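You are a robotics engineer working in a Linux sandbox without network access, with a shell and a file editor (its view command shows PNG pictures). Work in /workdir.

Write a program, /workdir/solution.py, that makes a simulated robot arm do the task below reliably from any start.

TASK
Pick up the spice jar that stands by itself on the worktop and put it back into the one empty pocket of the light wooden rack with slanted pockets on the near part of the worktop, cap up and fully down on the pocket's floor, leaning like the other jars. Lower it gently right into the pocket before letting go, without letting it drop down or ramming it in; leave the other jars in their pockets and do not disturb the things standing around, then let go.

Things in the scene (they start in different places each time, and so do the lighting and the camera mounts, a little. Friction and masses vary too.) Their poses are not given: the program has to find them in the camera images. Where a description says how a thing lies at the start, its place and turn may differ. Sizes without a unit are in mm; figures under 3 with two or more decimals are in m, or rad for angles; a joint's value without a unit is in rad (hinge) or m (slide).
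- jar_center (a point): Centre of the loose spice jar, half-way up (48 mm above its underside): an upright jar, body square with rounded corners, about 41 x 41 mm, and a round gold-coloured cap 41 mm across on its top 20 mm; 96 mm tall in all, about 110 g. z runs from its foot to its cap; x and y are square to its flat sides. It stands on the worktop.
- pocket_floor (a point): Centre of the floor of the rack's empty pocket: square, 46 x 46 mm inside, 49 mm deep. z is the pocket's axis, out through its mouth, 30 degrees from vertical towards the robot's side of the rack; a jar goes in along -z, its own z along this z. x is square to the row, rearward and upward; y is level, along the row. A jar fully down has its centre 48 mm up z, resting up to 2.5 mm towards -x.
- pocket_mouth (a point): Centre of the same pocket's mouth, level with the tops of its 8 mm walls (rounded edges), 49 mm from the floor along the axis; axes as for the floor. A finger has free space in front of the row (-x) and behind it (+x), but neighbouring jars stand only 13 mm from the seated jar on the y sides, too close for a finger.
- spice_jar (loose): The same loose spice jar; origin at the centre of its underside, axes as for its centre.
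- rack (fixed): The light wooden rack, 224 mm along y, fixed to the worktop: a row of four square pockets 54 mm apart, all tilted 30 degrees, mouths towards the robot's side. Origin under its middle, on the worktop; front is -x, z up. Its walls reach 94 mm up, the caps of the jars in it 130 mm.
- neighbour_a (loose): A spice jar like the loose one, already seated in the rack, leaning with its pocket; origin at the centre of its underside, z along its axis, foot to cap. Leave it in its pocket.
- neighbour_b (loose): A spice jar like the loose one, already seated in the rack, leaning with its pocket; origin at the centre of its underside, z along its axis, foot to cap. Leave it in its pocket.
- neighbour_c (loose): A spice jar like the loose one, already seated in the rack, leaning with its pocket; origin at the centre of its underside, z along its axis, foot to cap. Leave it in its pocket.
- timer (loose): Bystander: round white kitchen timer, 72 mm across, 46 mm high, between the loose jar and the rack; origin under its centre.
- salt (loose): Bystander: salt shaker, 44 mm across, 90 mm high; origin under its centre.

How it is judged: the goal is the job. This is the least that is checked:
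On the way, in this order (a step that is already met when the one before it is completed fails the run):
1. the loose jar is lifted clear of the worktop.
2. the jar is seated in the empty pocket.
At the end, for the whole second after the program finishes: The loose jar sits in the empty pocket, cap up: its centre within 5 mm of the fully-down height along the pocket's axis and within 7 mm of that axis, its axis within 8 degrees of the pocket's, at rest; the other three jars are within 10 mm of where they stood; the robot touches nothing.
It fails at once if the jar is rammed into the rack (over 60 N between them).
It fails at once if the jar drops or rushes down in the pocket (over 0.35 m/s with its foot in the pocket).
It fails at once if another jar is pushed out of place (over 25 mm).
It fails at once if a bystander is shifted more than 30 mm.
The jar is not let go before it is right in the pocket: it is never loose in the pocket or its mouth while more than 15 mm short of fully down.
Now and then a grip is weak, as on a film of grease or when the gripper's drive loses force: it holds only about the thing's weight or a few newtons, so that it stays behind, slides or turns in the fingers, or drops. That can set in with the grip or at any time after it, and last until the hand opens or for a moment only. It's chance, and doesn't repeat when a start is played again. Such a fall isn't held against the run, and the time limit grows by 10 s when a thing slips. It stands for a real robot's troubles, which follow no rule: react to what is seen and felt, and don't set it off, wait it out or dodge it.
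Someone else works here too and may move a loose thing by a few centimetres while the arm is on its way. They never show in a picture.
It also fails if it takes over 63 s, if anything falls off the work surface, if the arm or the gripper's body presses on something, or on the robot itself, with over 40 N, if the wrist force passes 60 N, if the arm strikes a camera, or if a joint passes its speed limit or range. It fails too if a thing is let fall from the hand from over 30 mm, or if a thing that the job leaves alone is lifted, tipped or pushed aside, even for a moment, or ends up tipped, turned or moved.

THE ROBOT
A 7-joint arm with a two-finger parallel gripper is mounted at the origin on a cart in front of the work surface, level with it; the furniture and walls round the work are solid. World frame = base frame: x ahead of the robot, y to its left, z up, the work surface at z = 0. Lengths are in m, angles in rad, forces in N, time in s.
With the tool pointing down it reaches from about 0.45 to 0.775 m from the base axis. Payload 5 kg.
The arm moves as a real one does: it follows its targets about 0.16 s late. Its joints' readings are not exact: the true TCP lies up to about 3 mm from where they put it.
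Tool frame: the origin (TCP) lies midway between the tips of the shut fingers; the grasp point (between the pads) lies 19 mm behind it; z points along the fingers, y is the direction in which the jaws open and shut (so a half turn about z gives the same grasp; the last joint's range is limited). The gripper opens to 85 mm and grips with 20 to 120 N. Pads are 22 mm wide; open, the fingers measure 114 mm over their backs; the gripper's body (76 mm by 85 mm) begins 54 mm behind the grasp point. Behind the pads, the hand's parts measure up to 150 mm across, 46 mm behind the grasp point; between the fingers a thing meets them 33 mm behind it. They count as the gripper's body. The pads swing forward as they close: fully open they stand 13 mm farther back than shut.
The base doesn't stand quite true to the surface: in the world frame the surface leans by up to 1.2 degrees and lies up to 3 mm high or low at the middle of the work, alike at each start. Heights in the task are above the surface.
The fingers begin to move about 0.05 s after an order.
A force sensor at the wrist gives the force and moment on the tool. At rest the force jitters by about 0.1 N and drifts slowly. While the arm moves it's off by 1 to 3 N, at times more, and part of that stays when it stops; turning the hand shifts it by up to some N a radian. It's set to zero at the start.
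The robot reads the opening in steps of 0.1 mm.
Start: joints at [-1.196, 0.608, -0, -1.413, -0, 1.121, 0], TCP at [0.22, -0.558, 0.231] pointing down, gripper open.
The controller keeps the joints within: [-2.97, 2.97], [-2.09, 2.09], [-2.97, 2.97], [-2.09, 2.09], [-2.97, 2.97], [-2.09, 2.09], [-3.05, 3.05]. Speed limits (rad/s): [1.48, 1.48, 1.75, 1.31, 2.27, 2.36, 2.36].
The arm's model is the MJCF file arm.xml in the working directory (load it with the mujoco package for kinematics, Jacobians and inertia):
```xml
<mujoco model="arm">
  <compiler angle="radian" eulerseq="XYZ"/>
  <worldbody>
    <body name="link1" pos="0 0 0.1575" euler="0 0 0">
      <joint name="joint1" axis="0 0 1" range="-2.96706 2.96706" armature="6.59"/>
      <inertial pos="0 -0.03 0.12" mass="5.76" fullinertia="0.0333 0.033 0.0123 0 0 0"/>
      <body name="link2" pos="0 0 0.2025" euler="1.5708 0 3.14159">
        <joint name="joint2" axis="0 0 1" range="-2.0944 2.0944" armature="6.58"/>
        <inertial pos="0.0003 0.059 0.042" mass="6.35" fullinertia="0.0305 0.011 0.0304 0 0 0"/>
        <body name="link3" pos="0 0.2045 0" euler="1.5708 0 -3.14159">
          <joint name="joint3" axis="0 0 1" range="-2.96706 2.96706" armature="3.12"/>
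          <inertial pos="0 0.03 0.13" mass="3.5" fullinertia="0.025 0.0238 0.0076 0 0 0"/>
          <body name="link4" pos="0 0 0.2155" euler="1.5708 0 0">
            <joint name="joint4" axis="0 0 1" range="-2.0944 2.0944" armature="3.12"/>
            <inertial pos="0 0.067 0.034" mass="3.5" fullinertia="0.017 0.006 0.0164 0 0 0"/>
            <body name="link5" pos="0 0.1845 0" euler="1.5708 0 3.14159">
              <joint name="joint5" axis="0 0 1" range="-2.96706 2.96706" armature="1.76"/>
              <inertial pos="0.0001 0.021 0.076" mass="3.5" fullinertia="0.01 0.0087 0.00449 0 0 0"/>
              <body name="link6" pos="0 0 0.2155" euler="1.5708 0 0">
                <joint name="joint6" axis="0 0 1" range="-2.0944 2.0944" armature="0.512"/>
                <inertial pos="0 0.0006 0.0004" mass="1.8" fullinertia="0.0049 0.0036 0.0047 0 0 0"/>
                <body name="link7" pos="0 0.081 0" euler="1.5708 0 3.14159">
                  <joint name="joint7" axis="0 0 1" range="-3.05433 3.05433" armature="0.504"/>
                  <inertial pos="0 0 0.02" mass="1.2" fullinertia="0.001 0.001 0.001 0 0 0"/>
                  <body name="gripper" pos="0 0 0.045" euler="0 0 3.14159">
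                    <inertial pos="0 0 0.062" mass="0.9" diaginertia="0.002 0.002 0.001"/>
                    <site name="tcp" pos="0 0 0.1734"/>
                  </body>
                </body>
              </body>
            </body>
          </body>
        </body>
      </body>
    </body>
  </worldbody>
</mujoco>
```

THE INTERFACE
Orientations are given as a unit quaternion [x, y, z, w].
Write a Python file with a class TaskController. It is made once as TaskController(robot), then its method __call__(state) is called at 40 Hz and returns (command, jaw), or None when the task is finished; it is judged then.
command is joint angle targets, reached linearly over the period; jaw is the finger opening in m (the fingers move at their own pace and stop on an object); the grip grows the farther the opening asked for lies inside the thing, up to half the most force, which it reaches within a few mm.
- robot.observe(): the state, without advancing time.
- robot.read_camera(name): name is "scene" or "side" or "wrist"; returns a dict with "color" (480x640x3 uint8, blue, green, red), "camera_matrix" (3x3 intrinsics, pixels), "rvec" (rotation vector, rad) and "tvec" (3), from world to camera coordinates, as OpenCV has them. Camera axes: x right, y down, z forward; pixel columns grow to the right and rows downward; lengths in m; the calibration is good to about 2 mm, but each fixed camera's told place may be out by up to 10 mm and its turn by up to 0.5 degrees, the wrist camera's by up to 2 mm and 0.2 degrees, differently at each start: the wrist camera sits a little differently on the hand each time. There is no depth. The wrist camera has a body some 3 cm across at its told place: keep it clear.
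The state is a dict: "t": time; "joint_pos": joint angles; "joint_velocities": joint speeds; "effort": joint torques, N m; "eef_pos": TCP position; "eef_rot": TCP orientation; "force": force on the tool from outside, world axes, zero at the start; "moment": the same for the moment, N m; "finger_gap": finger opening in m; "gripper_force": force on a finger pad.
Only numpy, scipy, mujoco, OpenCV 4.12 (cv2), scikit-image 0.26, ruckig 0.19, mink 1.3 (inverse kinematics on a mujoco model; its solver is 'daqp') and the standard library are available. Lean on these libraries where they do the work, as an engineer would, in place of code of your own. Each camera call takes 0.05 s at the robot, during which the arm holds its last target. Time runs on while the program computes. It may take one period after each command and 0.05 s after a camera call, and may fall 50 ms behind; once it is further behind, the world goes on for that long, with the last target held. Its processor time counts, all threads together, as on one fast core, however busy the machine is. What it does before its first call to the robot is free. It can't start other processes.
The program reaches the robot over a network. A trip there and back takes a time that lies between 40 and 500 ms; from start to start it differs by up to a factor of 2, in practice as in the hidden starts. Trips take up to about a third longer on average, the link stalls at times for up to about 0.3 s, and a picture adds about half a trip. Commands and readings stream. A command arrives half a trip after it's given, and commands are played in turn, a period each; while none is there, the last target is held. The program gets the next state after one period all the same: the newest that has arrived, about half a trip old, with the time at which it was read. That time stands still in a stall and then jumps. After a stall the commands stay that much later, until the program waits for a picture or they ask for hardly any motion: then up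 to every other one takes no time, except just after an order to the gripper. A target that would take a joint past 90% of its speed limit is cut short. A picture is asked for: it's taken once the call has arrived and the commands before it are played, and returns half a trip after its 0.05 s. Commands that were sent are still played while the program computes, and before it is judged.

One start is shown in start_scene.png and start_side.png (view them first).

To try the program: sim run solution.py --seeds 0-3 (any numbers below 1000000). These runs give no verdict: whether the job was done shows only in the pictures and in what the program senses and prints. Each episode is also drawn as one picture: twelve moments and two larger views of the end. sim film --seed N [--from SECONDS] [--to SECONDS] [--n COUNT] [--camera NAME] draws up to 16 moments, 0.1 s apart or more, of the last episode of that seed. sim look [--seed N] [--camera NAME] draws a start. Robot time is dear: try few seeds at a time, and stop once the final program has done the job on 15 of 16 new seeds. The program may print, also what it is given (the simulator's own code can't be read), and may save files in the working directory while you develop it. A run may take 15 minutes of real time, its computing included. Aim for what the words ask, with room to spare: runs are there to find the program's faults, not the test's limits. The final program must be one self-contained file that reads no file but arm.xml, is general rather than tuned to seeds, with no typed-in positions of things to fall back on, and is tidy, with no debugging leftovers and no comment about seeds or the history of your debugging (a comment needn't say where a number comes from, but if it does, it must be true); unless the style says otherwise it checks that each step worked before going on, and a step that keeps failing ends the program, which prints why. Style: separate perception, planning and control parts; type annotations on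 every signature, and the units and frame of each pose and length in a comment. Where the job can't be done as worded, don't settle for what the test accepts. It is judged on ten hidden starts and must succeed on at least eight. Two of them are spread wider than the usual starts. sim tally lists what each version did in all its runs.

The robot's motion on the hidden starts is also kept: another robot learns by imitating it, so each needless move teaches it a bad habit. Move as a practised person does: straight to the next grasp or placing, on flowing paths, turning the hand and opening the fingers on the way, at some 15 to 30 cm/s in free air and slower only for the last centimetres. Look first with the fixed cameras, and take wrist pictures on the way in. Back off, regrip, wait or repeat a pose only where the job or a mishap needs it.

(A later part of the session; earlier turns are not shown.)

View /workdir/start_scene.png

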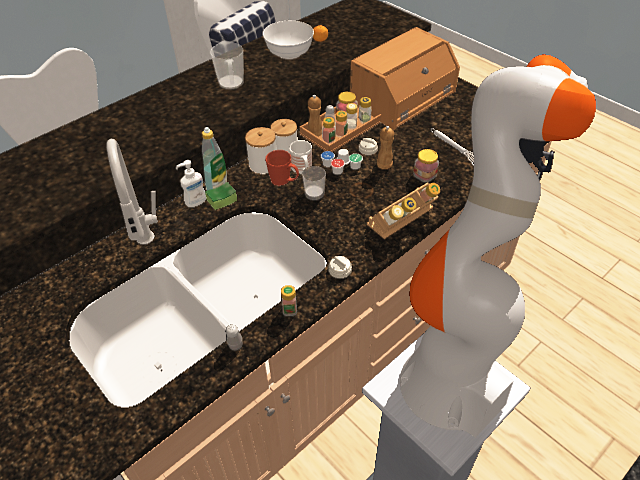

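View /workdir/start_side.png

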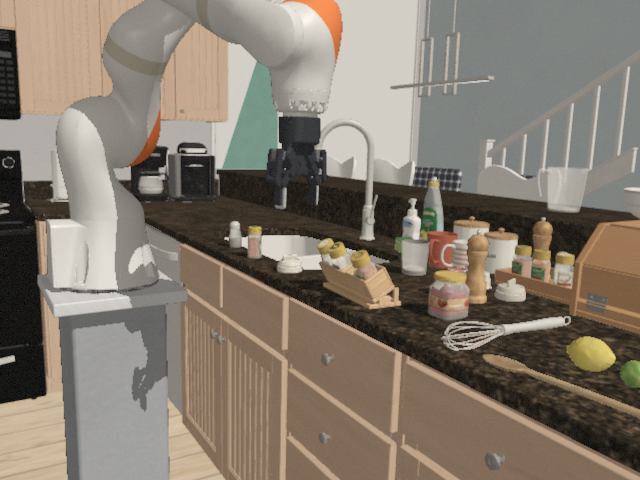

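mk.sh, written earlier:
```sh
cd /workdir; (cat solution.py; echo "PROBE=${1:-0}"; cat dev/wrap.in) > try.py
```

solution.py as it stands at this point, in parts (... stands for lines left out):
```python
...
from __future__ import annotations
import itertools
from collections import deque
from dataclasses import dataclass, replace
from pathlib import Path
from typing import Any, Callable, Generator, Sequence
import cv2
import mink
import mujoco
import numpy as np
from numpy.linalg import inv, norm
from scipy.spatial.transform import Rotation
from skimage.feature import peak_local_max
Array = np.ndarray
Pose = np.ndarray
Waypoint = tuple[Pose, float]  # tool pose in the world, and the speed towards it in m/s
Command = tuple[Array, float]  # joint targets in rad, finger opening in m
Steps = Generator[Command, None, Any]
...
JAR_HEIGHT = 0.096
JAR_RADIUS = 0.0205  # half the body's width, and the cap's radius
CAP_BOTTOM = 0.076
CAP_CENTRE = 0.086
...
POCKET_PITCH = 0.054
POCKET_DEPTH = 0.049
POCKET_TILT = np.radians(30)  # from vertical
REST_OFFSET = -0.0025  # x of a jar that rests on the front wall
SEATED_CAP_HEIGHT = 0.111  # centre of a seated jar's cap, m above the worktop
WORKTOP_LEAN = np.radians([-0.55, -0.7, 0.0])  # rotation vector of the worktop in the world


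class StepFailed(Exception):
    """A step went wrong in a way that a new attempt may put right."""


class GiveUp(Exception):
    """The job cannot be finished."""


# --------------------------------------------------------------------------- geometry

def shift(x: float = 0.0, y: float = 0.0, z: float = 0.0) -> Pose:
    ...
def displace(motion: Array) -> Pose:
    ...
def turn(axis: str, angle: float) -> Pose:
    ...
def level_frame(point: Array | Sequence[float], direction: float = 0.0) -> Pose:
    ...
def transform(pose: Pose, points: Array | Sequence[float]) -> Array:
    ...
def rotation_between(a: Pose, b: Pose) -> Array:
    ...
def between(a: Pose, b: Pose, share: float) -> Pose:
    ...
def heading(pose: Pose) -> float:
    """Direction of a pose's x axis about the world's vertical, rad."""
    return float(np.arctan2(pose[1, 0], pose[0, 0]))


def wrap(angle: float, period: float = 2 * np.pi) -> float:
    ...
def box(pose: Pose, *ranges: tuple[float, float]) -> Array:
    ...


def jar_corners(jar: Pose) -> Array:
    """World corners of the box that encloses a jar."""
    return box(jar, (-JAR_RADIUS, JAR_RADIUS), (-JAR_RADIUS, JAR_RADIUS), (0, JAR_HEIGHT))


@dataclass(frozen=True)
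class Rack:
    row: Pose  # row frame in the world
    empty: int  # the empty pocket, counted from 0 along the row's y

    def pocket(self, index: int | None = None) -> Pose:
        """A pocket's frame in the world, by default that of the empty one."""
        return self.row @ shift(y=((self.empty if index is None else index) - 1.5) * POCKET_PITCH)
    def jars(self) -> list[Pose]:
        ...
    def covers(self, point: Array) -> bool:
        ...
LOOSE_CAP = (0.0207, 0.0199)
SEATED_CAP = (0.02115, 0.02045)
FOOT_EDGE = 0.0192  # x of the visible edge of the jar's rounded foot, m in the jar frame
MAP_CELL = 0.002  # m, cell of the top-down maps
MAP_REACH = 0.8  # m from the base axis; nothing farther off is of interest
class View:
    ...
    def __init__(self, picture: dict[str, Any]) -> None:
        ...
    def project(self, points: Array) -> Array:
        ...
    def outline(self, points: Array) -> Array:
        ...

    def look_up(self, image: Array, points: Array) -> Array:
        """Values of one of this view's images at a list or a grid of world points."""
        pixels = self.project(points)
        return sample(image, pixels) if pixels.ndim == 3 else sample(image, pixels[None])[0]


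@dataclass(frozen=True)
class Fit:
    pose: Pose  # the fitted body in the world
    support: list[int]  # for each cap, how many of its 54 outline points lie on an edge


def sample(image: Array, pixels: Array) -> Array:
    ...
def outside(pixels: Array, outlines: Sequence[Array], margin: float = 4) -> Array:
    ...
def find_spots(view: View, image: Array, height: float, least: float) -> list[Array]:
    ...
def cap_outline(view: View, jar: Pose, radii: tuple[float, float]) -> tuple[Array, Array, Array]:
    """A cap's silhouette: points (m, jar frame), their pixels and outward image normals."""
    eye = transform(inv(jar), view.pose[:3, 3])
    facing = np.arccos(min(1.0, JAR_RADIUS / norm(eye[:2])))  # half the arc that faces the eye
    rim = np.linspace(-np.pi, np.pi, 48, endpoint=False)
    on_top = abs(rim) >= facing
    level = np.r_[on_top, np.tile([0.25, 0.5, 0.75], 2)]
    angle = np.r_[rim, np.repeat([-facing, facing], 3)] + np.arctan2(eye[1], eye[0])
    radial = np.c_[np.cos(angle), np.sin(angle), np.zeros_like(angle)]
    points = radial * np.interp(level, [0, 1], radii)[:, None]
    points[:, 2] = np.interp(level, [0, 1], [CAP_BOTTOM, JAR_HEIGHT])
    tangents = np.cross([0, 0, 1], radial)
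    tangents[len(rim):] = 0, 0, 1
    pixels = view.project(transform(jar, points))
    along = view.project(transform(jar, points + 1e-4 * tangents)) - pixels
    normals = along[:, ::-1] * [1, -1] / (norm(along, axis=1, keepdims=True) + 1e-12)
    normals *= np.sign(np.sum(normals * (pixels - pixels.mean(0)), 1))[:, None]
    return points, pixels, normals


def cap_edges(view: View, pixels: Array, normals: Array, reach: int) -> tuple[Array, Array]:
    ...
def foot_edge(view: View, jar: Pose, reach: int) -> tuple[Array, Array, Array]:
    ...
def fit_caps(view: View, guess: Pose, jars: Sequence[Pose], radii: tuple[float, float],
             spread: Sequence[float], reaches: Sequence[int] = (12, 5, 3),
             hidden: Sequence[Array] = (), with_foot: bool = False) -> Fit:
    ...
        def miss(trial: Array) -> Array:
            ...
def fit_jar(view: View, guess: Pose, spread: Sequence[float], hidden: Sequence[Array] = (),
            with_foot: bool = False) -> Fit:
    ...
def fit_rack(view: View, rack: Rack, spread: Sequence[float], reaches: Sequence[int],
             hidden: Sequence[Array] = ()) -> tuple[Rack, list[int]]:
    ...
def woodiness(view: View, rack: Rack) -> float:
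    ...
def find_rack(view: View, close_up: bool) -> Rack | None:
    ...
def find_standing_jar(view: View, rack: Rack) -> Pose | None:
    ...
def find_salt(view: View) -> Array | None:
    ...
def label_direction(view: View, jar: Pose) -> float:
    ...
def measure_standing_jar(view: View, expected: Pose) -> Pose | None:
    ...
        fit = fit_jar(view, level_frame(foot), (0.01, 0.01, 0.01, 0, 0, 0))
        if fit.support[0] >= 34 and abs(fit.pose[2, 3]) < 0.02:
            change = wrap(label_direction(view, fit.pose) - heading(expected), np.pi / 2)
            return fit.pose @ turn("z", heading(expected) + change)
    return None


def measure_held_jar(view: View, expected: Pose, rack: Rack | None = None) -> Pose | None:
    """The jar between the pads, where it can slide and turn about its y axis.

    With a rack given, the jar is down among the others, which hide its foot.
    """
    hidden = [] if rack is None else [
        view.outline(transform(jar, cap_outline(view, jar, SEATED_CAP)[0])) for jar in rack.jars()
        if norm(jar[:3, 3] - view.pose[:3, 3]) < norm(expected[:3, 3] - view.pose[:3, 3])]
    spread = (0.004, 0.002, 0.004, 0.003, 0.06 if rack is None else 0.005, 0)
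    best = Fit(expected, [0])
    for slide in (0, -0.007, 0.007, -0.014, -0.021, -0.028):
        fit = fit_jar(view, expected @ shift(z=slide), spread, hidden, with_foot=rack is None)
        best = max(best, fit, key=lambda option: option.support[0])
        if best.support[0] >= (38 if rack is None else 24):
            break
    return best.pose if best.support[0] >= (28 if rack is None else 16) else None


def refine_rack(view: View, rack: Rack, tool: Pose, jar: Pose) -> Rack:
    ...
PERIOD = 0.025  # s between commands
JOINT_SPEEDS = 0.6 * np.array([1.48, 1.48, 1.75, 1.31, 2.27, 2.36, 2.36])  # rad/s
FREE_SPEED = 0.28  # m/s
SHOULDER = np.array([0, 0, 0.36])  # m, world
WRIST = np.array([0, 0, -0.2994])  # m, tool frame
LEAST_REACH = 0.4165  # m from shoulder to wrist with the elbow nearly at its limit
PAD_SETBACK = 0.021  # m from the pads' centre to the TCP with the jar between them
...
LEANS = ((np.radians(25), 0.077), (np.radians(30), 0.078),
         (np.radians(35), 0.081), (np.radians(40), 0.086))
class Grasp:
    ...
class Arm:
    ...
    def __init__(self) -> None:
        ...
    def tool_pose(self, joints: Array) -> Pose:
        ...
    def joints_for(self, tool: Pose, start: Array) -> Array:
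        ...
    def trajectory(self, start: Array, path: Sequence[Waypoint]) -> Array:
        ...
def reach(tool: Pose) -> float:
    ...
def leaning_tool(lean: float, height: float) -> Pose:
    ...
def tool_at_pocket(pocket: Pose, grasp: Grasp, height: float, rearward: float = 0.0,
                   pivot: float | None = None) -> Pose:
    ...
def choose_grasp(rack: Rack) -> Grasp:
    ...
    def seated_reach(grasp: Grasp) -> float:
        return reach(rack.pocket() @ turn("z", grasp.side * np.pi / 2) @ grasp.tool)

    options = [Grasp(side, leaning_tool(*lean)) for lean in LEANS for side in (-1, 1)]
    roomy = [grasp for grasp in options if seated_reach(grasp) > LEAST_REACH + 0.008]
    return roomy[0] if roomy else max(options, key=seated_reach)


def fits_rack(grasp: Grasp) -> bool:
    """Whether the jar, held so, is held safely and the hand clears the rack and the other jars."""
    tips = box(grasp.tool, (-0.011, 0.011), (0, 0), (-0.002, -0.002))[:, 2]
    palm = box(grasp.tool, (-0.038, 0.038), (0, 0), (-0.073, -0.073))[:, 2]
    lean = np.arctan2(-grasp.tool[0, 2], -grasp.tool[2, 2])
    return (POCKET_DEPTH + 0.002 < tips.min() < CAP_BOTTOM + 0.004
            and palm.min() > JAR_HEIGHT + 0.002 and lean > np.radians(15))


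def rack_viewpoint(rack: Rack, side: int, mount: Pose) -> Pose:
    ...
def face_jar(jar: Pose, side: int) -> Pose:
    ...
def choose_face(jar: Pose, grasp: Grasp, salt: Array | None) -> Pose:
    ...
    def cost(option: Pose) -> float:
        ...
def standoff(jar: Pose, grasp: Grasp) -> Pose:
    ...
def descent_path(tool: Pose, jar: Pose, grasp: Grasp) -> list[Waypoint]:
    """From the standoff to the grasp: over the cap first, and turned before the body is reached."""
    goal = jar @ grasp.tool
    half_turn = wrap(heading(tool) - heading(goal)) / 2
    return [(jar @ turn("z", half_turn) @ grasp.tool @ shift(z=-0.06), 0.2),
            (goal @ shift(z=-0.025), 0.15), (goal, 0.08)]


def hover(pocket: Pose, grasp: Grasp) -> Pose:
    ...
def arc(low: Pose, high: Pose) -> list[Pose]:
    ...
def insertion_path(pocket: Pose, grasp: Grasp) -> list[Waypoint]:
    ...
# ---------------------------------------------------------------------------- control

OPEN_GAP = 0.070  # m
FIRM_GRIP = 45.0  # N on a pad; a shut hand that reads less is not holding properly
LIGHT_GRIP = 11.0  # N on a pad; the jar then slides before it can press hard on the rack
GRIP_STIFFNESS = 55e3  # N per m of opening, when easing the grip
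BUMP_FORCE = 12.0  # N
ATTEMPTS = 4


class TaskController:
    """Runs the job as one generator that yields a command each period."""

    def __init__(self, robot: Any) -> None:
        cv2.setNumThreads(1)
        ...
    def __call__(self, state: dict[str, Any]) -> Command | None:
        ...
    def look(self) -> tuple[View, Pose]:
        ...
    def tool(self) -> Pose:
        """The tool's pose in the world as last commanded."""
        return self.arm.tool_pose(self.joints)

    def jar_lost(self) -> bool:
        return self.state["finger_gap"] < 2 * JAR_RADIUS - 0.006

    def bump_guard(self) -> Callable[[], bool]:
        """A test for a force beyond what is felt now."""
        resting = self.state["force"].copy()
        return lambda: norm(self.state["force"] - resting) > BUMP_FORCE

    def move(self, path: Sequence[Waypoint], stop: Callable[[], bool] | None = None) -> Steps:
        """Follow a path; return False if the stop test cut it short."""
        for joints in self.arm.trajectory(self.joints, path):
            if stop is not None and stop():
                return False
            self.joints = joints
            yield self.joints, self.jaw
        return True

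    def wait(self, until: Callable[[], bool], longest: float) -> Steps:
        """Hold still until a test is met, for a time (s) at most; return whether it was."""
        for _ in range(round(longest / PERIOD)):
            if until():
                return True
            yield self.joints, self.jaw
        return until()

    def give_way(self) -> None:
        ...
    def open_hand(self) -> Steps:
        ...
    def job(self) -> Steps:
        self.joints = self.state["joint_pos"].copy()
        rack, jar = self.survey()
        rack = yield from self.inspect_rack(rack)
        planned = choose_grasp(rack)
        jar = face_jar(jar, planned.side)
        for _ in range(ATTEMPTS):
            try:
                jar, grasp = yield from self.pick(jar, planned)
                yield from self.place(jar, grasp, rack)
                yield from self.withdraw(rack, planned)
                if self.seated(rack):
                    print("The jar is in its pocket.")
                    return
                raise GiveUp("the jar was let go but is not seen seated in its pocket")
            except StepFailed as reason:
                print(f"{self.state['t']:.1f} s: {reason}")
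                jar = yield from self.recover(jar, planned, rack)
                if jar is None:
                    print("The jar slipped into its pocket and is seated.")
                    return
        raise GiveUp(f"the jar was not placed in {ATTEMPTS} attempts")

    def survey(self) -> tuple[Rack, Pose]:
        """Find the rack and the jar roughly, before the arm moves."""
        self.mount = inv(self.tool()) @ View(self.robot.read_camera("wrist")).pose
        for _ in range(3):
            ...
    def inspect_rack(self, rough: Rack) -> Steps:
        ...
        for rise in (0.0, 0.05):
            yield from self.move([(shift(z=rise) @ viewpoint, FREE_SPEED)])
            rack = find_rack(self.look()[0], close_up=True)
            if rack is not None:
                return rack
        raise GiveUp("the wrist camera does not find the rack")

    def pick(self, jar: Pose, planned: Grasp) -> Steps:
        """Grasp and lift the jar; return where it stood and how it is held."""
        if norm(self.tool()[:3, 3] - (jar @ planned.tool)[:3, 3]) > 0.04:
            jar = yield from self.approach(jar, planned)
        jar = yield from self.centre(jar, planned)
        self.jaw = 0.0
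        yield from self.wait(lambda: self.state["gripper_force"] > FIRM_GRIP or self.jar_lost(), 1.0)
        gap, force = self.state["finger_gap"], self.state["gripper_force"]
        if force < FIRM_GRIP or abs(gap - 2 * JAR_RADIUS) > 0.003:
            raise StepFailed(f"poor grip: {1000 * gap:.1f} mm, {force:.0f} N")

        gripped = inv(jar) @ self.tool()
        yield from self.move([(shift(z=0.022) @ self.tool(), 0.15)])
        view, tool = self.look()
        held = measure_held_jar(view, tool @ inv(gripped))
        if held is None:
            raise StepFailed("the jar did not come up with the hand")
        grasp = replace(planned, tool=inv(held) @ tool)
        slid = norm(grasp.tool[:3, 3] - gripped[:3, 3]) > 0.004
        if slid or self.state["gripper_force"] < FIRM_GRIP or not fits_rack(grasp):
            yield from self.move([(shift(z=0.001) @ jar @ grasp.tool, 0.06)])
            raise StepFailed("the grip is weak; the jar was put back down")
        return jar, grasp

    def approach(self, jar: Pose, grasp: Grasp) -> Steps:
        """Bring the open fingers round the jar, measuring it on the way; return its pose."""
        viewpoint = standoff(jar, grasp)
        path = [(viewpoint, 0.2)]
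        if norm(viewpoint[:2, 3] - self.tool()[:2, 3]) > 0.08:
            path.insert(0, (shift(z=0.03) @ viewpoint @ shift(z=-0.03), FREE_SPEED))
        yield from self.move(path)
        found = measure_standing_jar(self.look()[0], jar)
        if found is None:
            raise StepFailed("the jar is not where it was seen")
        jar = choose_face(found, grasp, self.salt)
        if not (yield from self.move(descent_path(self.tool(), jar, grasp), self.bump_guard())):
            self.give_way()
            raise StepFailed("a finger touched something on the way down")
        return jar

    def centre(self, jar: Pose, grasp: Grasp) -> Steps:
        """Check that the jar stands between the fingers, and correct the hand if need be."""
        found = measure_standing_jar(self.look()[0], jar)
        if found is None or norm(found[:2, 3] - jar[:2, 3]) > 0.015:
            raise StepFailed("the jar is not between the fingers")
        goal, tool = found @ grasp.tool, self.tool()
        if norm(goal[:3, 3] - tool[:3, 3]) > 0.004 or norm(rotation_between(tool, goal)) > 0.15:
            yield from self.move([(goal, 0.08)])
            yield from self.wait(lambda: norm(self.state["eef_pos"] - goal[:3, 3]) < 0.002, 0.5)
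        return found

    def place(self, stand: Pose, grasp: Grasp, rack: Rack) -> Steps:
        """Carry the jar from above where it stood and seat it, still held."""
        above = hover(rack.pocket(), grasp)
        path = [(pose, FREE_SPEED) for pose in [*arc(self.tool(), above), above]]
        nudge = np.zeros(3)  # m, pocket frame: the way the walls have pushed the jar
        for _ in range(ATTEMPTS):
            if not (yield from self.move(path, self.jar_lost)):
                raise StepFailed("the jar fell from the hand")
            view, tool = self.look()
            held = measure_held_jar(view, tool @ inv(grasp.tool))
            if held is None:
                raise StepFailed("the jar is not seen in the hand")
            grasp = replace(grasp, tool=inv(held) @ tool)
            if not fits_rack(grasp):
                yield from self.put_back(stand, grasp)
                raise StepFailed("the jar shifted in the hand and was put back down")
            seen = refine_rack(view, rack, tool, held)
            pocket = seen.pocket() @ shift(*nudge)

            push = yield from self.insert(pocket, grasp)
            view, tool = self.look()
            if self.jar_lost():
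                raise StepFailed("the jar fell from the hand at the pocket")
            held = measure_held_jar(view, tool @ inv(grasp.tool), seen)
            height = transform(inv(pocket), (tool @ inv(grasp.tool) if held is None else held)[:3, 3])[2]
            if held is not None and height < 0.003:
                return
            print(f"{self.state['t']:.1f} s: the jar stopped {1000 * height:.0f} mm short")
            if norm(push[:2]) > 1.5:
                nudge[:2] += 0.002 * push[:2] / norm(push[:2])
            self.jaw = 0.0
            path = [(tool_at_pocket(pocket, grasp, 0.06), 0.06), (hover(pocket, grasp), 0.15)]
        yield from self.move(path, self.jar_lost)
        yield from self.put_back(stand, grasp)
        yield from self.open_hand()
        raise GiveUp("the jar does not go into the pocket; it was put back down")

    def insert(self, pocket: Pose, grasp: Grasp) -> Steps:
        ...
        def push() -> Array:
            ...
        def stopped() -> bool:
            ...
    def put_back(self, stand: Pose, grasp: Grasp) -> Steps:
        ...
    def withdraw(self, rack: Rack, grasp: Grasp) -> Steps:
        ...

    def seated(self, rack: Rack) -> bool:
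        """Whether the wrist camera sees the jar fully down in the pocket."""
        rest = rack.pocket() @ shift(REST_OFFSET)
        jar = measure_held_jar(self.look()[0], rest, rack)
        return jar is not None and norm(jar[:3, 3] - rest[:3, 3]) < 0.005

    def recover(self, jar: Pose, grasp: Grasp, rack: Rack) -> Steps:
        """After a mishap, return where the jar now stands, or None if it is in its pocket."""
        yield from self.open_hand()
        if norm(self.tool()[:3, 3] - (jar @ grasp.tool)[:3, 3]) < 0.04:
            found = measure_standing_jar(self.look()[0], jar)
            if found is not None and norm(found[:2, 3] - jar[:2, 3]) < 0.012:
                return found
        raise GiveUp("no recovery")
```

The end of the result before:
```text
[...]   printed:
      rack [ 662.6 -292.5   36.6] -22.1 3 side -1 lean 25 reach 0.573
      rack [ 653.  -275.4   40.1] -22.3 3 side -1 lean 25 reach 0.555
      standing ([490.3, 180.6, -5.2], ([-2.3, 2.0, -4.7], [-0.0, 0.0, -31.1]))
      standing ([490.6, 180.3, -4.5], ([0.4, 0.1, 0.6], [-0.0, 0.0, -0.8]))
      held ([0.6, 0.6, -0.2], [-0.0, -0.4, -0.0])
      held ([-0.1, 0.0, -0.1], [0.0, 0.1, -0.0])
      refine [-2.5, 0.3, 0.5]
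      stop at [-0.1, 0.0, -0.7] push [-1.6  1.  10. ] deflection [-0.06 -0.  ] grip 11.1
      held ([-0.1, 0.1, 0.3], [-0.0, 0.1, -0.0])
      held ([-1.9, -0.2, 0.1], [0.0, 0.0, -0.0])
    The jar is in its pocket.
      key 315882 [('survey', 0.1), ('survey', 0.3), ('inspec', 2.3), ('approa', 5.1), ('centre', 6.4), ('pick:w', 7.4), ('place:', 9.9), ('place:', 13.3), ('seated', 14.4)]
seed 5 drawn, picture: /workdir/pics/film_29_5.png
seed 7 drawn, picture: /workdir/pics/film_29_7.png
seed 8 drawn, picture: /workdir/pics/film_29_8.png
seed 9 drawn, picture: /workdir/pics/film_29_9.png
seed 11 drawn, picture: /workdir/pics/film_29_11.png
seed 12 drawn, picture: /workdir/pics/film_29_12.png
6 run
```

```bash
cd /workdir; python - <<'E'
s=open('solution.py').read()
def rep(a,b,n=1):
    global s
    assert a in s,a
    s=s.replace(a,b)
rep('''    on_top = abs(rim) >= facing
''','''    on_top = abs(rim) >= facing
    if eye[2] < JAR_HEIGHT:  # the top is out of sight, so its near edge is the outline
        rim[on_top] = np.linspace(-facing, facing, on_top.sum())
''')
rep('''@dataclass(frozen=True)
class Rack:''','''def is_upright(jar: Pose) -> bool:
    return jar[2, 2] > 0.7


@dataclass(frozen=True)
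class Rack:''')
rep('''def measure_held_jar(''','''def measure_lying_jar(view: View, near: Array, expected: Pose | None = None) -> Pose | None:
    """The jar on its side, with its x up and its cap near a world point (m)."""
    blue, green, red = cv2.split(view.colour)
    # The red spice and the green label both stand out from browns and greys.
    tint = abs(red - 2 * green + blue) / (np.maximum(red, green) + 20)
    filling = np.clip((tint - 0.06) / 0.08, 0, 1) * (view.gold < 0.5).astype(np.float32)
    body = np.mgrid[0.012:0.013, -0.012:0.013:0.006, 0.01:0.071:0.005].reshape(3, -1).T
    on_side = turn("y", np.pi / 2) @ turn("z", np.pi) @ shift(z=-CAP_CENTRE)
    guesses = [] if expected is None else [expected]
    for cap in find_spots(view, view.gold, JAR_RADIUS, 0.2):
        if norm(cap[:2] - near[:2]) < 0.12:
            options = [level_frame(cap, angle) @ on_side for angle in np.radians(np.arange(0, 360, 5))]
            guesses.append(max(options, key=lambda jar: view.look_up(filling, transform(jar, body)).mean()))
    fits = [fit_jar(view, guess, (0.008, 0.01, 0.01, 0.1, 0, 0)) for guess in guesses]
    fits = [fit for fit in fits if fit.support[0] >= 30 and abs(fit.pose[2, 3] - JAR_RADIUS) < 0.015]
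    return max(fits, key=lambda fit: fit.support[0]).pose if fits else None


def measure_jar(view: View, expected: Pose) -> Pose | None:
    """The jar on the worktop, standing or lying as it is expected to."""
    if is_upright(expected):
        return measure_standing_jar(view, expected)
    return measure_lying_jar(view, transform(expected, (0, 0, CAP_CENTRE)), expected)


def find_stray_caps(view: View, rack: Rack, near: Array) -> list[Array]:
    """Rough world points (m) of gold caps outside the rack, nearest to a world point first."""
    seated = [view.outline(jar_corners(jar)) for jar in rack.jars()]
    caps = [cap for cap in find_spots(view, view.gold, CAP_CENTRE / 2, 0.3)
            if norm(cap[:2] - near[:2]) < 0.3 and outside(view.project(cap[None]), seated, 6)[0]]
    return sorted(caps, key=lambda cap: norm(cap - near))


def measure_held_jar(''')
rep('''def fits_rack(''','''def grasp_for_lying(jar: Pose, side: int, rack: Rack, salt: Array | None) -> Grasp | None:
    """A grasp from the cap's end that also suits the pocket, if there is reach and room for it."""
    grasp = Grasp(side, shift(0.005) @ leaning_tool(*LEANS[-1]))
    tool = jar @ grasp.tool
    hand = transform(tool, [(0, y, z) for y in (-0.05, 0, 0.05) for z in (0, -0.05, -0.1, -0.15)])
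    to_rack = abs(transform(inv(rack.row @ turn("y", POCKET_TILT) @ shift(-0.01)), hand)[:, :2])
    blocked = (to_rack < [0.075, 0.135]).all(1).any()
    blocked |= salt is not None and norm(hand[:, :2] - salt[:2], axis=1).min() < 0.045
    return None if blocked or reach(tool) < LEAST_REACH else grasp


def fits_rack(''')
rep('''    half_turn = wrap(heading(tool) - heading(goal)) / 2
    return [(jar @ turn("z", half_turn) @ grasp.tool @ shift(z=-0.06), 0.2),
''','''    half_turn = heading(inv(jar) @ tool @ inv(grasp.tool)) / 2
    return [(jar @ turn("z", half_turn) @ grasp.tool @ shift(z=-0.06), 0.2),
''')
rep('''    """Direction of a pose's x axis about the world's vertical, rad."""''','''    """Direction of a pose's x axis about the z axis of the frame it is given in, rad."""''')
rep('''                jar, grasp = yield from self.pick(jar, planned)
                yield from self.place(jar, grasp, rack)
                yield from self.withdraw(rack, planned)
''','''                jar, grasp = yield from self.pick(jar, planned, rack)
                yield from self.place(jar, grasp, rack)
                yield from self.withdraw(rack, grasp)
''')
rep('''    def pick(self, jar: Pose, planned: Grasp) -> Steps:
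        """Grasp and lift the jar; return where it stood and how it is held."""
''','''    def pick(self, jar: Pose, planned: Grasp, rack: Rack) -> Steps:
        """Grasp and lift the jar; return where it rested and how it is held."""
        if not is_upright(jar):
            planned = grasp_for_lying(jar, planned.side, rack, self.salt)
            if planned is None:
                raise GiveUp("the jar fell over and lies where the hand cannot take it by the cap")
''')
rep('''        found = measure_standing_jar(self.look()[0], jar)
        if found is None:
            raise StepFailed("the jar is not where it was seen")
        jar = choose_face(found, grasp, self.salt)
''','''        found = measure_jar(self.look()[0], jar)
        if found is None:
            raise StepFailed("the jar is not where it was seen")
        jar = choose_face(found, grasp, self.salt) if is_upright(found) else found
''')
rep('''        """Check that the jar stands between the fingers, and correct the hand if need be."""
        found = measure_standing_jar(self.look()[0], jar)
        if found is None or norm(found[:2, 3] - jar[:2, 3]) > 0.015:
            raise StepFailed("the jar is not between the fingers")
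        goal, tool = found @ grasp.tool, self.tool()
        if norm(goal[:3, 3] - tool[:3, 3]) > 0.004 or norm(rotation_between(tool, goal)) > 0.15:
            yield from self.move([(goal, 0.08)])
''','''        """Check that the jar is between the fingers, and correct the hand if need be."""
        found = measure_jar(self.look()[0], jar)
        tool = self.tool()
        goal = None if found is None else found @ grasp.tool
        if goal is None or abs(transform(inv(tool), goal[:3, 3])[1]) > 0.012:
            raise StepFailed("the jar is not between the fingers")
        if norm(goal[:3, 3] - tool[:3, 3]) > 0.004 or norm(rotation_between(tool, goal)) > 0.15:
            yield from self.feel_down([(goal, 0.08)])
''')
rep('''        if not (yield from self.move(descent_path(self.tool(), jar, grasp), self.bump_guard())):
            self.give_way()
            raise StepFailed("a finger touched something on the way down")
''','''        yield from self.feel_down(descent_path(self.tool(), jar, grasp))
''')
rep('''    def bump_guard(self) -> Callable[[], bool]:
        """A test for a force beyond what is felt now."""
        resting = self.state["force"].copy()
        return lambda: norm(self.state["force"] - resting) > BUMP_FORCE

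''','')
rep('''    def wait(self''','''    def feel_down(self, path: Sequence[Waypoint]) -> Steps:
        """Follow a path on which the open hand should touch nothing."""
        resting = self.state["force"].copy()
        if not (yield from self.move(path, lambda: norm(self.state["force"] - resting) > BUMP_FORCE)):
            self.give_way()
            raise StepFailed("the hand touched something on the way down")

    def wait(self''')
rep('''class GiveUp(''','''class Regrip(StepFailed):
    """The grip was no good; the jar rests on the worktop between the fingers."""


class GiveUp(''')
rep('StepFailed(f"poor grip','Regrip(f"poor grip'); rep('StepFailed("the grip is weak','Regrip("the grip is weak'); rep('StepFailed("the jar shifted','Regrip("the jar shifted')
rep('''            except StepFailed as reason:
                print(f"{self.state['t']:.1f} s: {reason}")
                jar = yield from self.recover(jar, planned, rack)
                if jar is None:
                    print("The jar slipped into its pocket and is seated.")
                    return
''','''            except StepFailed as reason:
                print(f"{self.state['t']:.1f} s: {reason}")
                yield from self.open_hand()
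                if isinstance(reason, Regrip):
                    continue
            if rack.covers(self.tool()[:3, 3]):
                yield from self.withdraw(rack, planned)
                if self.seated(rack):
                    print("The jar slipped into its pocket and is seated.")
                    return
            jar = yield from self.search(planned, rack)
''')
rep('''                jar, grasp = yield from self.pick(jar, planned, rack)
''','''                chosen = planned if is_upright(jar) else grasp_for_lying(jar, planned.side, rack, self.salt)
                if chosen is None:
                    raise GiveUp("the jar fell over and lies where the hand cannot take it by the cap")
                if norm(self.tool()[:3, 3] - (jar @ chosen.tool)[:3, 3]) > 0.045:
                    jar = yield from self.approach(jar, chosen)
                jar = yield from self.centre(jar, chosen)
                grasp = yield from self.pick(jar, chosen)
''')
i=s.index("    def pick("); j=s.index("        self.jaw = 0.0\n        yield from self.wait")
s=s[:i]+'''    def pick(self, jar: Pose, planned: Grasp) -> Steps:
        """Grip the jar and lift it a little; return how it is then held."""
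'''+s[j:]
rep("        return jar, grasp\n","        return grasp\n")
i=s.index("    def recover(")
s=s[:i]+'''    def search(self, grasp: Grasp, rack: Rack) -> Steps:
        """Find the jar again after a mishap; return its pose, standing or lying."""
        last = self.tool()[:3, 3]
        yield from self.move([(shift(z=max(0.0, CLEAR_HEIGHT - last[2])) @ self.tool(), 0.2)])
        scene = View(self.robot.read_camera("scene"))
        for spot in [*find_stray_caps(scene, rack, last)[:2], last]:
            expected = face_jar(shift(*spot[:2]), grasp.side)
            viewpoint = standoff(expected, grasp)
            yield from self.move([(shift(z=CLEAR_HEIGHT - viewpoint[2, 3]) @ viewpoint, FREE_SPEED)])
            view, _ = self.look()
            standing = measure_standing_jar(view, expected)
            jar = measure_lying_jar(view, spot) if standing is None else face_jar(standing, grasp.side)
            if jar is not None:
                return jar
        raise GiveUp("the jar is not found on the worktop")
'''
rep("ATTEMPTS = 4\n","CLEAR_HEIGHT = 0.19  # m, a TCP height at which the empty hand passes over everything near\nATTEMPTS = 4\n")
rep('''        path = [(viewpoint, 0.2)]
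        if norm(viewpoint[:2, 3] - self.tool()[:2, 3]) > 0.08:
            path.insert(0, (shift(z=0.03) @ viewpoint @ shift(z=-0.03), FREE_SPEED))
        yield from self.move(path)
''','''        over = viewpoint @ shift(z=-0.02)
        over[2, 3] = CLEAR_HEIGHT
        yield from self.move([(over, FREE_SPEED), (viewpoint, 0.2)])
''')
open('solution.py','w').write(s)
E
cat > dev/fault.in <<'E'

_T=TaskController
class TaskController(_T):
    done=False
    def place(s,stand,grasp,rack):
        if not s.done:
            s.done=True; mode=MODES[int(abs(next(p for p in s.rec.pics if 'scene' in p['name'])['tvec'][0])*1e6)]
            if mode[0]=='lay':
                x,y,h=mode[1:]; x=x or stand[0,3]; y=y or stand[1,3]
                L=level_frame((x,y,stand[2,3]+.003+(.004 if y<-.1 else 0)),np.radians(h)); tilt=np.radians(50)
                J=L@turn('y',tilt)@shift(-.0205)@turn('z',np.pi)
                up=shift(z=.15)@L@turn('z',np.pi)@grasp.tool if 0 else shift(z=.15)@J@grasp.tool
                yield from s.move([(shift(z=.12)@s.tool(),.2),(up,.25),(J@grasp.tool,.1)]); yield from s.wait(lambda:False,.3)
                yield from s.open_hand(); yield from s.wait(lambda:False,.6)
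                raise StepFailed('injected')
            if mode[0]=='stay':
                yield from s.move([(shift(z=-.018)@s.tool(),.1)]); yield from s.wait(lambda:False,.3); yield from s.open_hand(); yield from s.move([(shift(z=.07)@s.tool(),.15)]); s.jaw=0.; yield from s.wait(s.jar_lost,1)
            if mode[0]=='offset': s.off=mode[1:]
        yield from super().place(stand,grasp,rack)
    off=None
    def insert(s,p,g):
        if s.off is not None: p=p@shift(*s.off); s.off=None
        return (yield from super().insert(p,g))
E
sh dev/mk.sh; (cat try.py dev/fault.in; echo "MODES={319401:('lay',.56,-.2,60),324089:('lay',.44,.22,-90),318009:('stay',),350173:('offset',0,.008,0),315428:('offset',.007,0,0)}") > try2.py; sim run try2.py --seeds 9,8,7,5,11
```

```text
seed 9: ran (31.72 s, 0.3 s of it while the program computed)
  peaks (forces smoothed over 0.04 s; joint_speed as a share of its limit): {'wrist_N': 12.7, 'joint_speed': 0.6}; upsets: ['spice_jar was moved 22 mm at 4.5 s']
  printed:
      rack [ 451.8 -454.    38.5] -8.0 0 side -1 lean 25 reach 0.608
      rack [ 455.2 -463.2   37.7] -8.4 0 side -1 lean 25 reach 0.618
      standing ([473.2, 186.6, -4.9], ([-1.0, -27.1, -4.3], [0.0, 0.0, -35.2]))
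      standing ([472.8, 188.1, -5.5], ([-1.6, 0.3, -0.6], [-0.0, -0.0, -1.7]))
      held ([0.7, -0.5, 0.2], [-0.0, -0.4, 0.0])
    8.1 s: the grip is weak; the jar was put back down
      standing ([473.1, 189.3, -5.4], ([-0.9, 0.8, 0.1], [-0.0, -0.0, 0.3]))
      held ([0.5, -0.9, -0.1], [-0.0, -0.4, -0.0])
    14.8 s: injected
      standing None
      held ([0.7, -0.0, -0.0], [-0.0, -0.2, 0.0])
      held ([0.2, 0.1, 0.0], [0.0, 0.1, 0.0])
      refine [-0.2, 0.3, 0.4]
      stop at [-0.1, -0.0, 0.1] push [-0.4  2.5  4.8] deflection [-0.04 -0.  ] grip 17.5
      held ([-0.1, 0.0, 0.2], [0.0, 0.1, 0.0])
      held ([1.2, 0.3, 0.5], [-0.0, 0.0, 0.0])
    The jar is in its pocket.
      key 319401 [('survey', 0.2), ('survey', 0.4), ('inspec', 1.9), ('approa', 4.9), ('centre', 6.3), ('pick:w', 7.4), ('centre', 8.6), ('pick:w', 9.7), ('search', 16.1), ('search', 17.7), ('approa', 20.3), ('centre', 21.6), ('pick:w', 22.7), ('place:', 25.9), ('place:', 29.1), ('seated', 30.3)]
seed 8: ran (31.9 s, 0.39 s of it while the program computed)
  peaks (forces smoothed over 0.04 s; joint_speed as a share of its limit): {'wrist_N': 16.92, 'joint_speed': 0.6}; upsets: ['spice_jar was moved 16 mm at 4.7 s']
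  printed:
      rack [ 574.7 -335.2   37.8] -9.2 1 side -1 lean 25 reach 0.576
      rack [ 553.2 -314.5   37.9] -8.1 1 side -1 lean 25 reach 0.55
      standing ([448.3, 169.3, -5.3], ([-15.2, 14.6, -4.3], [-0.0, -0.0, -33.2]))
      standing ([448.7, 169.9, -5.3], ([-0.4, 0.6, -0.0], [0.0, -0.0, 0.9]))
      held ([0.3, 0.7, -0.1], [-0.0, -0.2, 0.0])
    13.2 s: injected
      standing None
      held ([-0.3, 1.7, -1.0], [-0.1, 0.1, 0.0])
      held ([0.1, -0.3, 0.0], [-0.1, 0.1, -0.0])
      refine [-1.2, 0.1, 1.4]
      stop at [0.1, 0.0, -0.4] push [-0.2  1.1  2.6] deflection [0.11 0.04] grip 18.1
      held ([0.4, -0.3, 0.3], [-0.0, 0.1, -0.0])
      held ([-0.0, -0.2, 0.8], [0.0, 0.1, -0.0])
    The jar is in its pocket.
      key 324089 [('survey', 0.2), ('survey', 0.4), ('inspec', 2.5), ('approa', 5.1), ('centre', 6.5), ('pick:w', 7.6), ('search', 14.6), ('search', 16.9), ('approa', 20.4), ('centre', 21.7), ('pick:w', 22.9), ('place:', 25.9), ('place:', 29.3), ('seated', 30.5)]
seed 7: ran (23.84 s, 0.15 s of it while the program computed)
  peaks (forces smoothed over 0.04 s; joint_speed as a share of its limit): {'wrist_N': 18.75, 'joint_speed': 0.54}
  printed:
      rack [ 487.  -402.    37.2] -20.8 1 side -1 lean 25 reach 0.536
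      rack [ 499.9 -403.5   38.6] -20.9 1 side -1 lean 25 reach 0.545
      standing ([434.5, 99.5, -5.3], ([16.9, 3.4, -4.7], [0.0, 0.0, -37.5]))
      standing ([435.5, 99.8, -4.6], ([0.0, 1.0, 0.7], [0.0, -0.0, -0.4]))
      held ([0.3, 0.1, -0.2], [-0.0, -0.3, -0.0])
    9.4 s: the jar fell from the hand
      standing ([432.5, 99.6, -6.0], ([-23.2, 3.7, -5.6], [-0.0, -0.0, -32.5]))
      standing ([433.2, 99.5, -5.3], ([0.6, 0.3, 0.6], [0.0, 0.0, -35.0]))
      standing ([434.1, 99.5, -4.6], ([0.3, 0.9, 0.7], [0.0, 0.0, -1.2]))
      held ([0.3, 0.2, -0.2], [-0.0, -0.2, 0.0])
      held ([-0.6, 0.1, -2.6], [0.0, 0.6, -0.0])
      refine [-0.3, 1.0, 0.4]
      stop at [-0.1, 0.0, -0.7] push [-0.8  2.7  6.7] deflection [-0.07  0.  ] grip 9.3
      held ([0.4, -0.2, 0.5], [-0.0, 0.0, 0.0])
      held ([0.5, 1.1, -0.7], [-0.0, 0.1, 0.0])
    The jar is in its pocket.
      key 318009 [('survey', 0.2), ('survey', 0.4), ('inspec', 2.1), ('approa', 4.7), ('centre', 5.9), ('pick:w', 7.0), ('search', 10.8), ('search', 11.8), ('approa', 12.8), ('centre', 14.0), ('pick:w', 15.2), ('place:', 17.9), ('place:', 21.2), ('seated', 22.5)]
seed 5: ran (16.61 s, 0.26 s of it while the program computed)
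  peaks (forces smoothed over 0.04 s; joint_speed as a share of its limit): {'wrist_N': 16.83, 'joint_speed': 0.6}
  printed:
      rack [ 547.7 -291.6   36.6] -18.6 3 side -1 lean 25 reach 0.495
      rack [ 534.5 -282.5   36.5] -19.8 3 side -1 lean 25 reach 0.476
      standing ([487.8, 42.1, -6.0], ([-4.3, -5.0, -5.0], [0.0, 0.0, -20.8]))
      standing ([488.4, 42.1, -5.1], ([0.3, 0.6, 0.8], [0.0, 0.0, -0.8]))
      held ([0.2, -0.4, -0.2], [-0.0, -0.3, -0.0])
      held ([0.2, -0.0, 0.2], [0.0, 0.0, 0.0])
      refine [-1.7, 0.8, 0.1]
      stop at [0.1, 0.0, 46.3] push [ 0.7 -1.4 19.1] deflection [ 0.24 -0.02] grip 9.8
      held ([-0.7, 0.5, 2.2], [0.0, -0.2, 0.0])
    10.1 s: the jar stopped 44 mm short
      held None
    11.4 s: the jar is not seen in the hand
      held None
      standing None
    Stopped: the jar fell over and lies where the hand cannot take it by the cap
      key 350173 [('survey', 0.1), ('survey', 0.3), ('inspec', 2.0), ('approa', 4.4), ('centre', 5.6), ('pick:w', 6.6), ('place:', 8.7), ('place:', 10.3), ('place:', 11.6), ('seated', 12.9), ('search', 13.7), ('search', 15.2)]
seed 11: ran (18.61 s, 0.23 s of it while the program computed)
  peaks (forces smoothed over 0.04 s; joint_speed as a share of its limit): {'wrist_N': 22.62, 'joint_speed': 0.51}
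  printed:
      rack [ 536.1 -324.1   39.4] -24.8 2 side -1 lean 25 reach 0.492
      rack [ 541.  -318.8   37.3] -25.8 2 side -1 lean 25 reach 0.489
      standing ([465.9, 210.1, -5.9], ([10.2, 1.8, -5.6], [-0.0, 0.0, 19.1]))
      standing ([465.8, 210.1, -5.9], ([-0.0, -0.0, -0.0], [-0.0, -0.0, 1.0]))
      held ([-0.1, 0.2, -0.5], [-0.0, -0.3, 0.0])
      held ([0.0, -0.1, 0.2], [-0.0, 0.1, -0.0])
      refine [-1.1, -0.2, 0.2]
      stop at [0.0, 0.0, 48.1] push [-1.3  2.3  8.6] deflection [0.5 0. ] grip 11.7
      held ([-0.1, -0.0, 3.2], [0.1, 0.1, 0.0])
    11.3 s: the jar stopped 48 mm short
      held ([0.5, 0.0, 4.1], [0.0, -0.2, -0.0])
      refine [-0.9, 0.5, 0.9]
      stop at [-0.1, 0.0, -0.6] push [-0.7  0.4  2.6] deflection [-0.06 -0.01] grip 13.6
      held ([-0.4, -0.3, 0.7], [-0.0, 0.1, 0.0])
      held ([-0.2, 1.6, 0.8], [-0.0, 0.1, -0.0])
    The jar is in its pocket.
      key 315428 [('survey', 0.1), ('survey', 0.3), ('inspec', 2.2), ('approa', 5.0), ('centre', 6.2), ('pick:w', 7.2), ('place:', 9.9), ('place:', 11.5), ('place:', 12.8), ('place:', 16.1), ('seated', 17.3)]
seed 5 drawn, picture: /workdir/pics/film_34_5.png
seed 7 drawn, picture: /workdir/pics/film_34_7.png
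seed 8 drawn, picture: /workdir/pics/film_34_8.png
seed 9 drawn, picture: /workdir/pics/film_34_9.png
seed 11 drawn, picture: /workdir/pics/film_34_11.png
5 run
```

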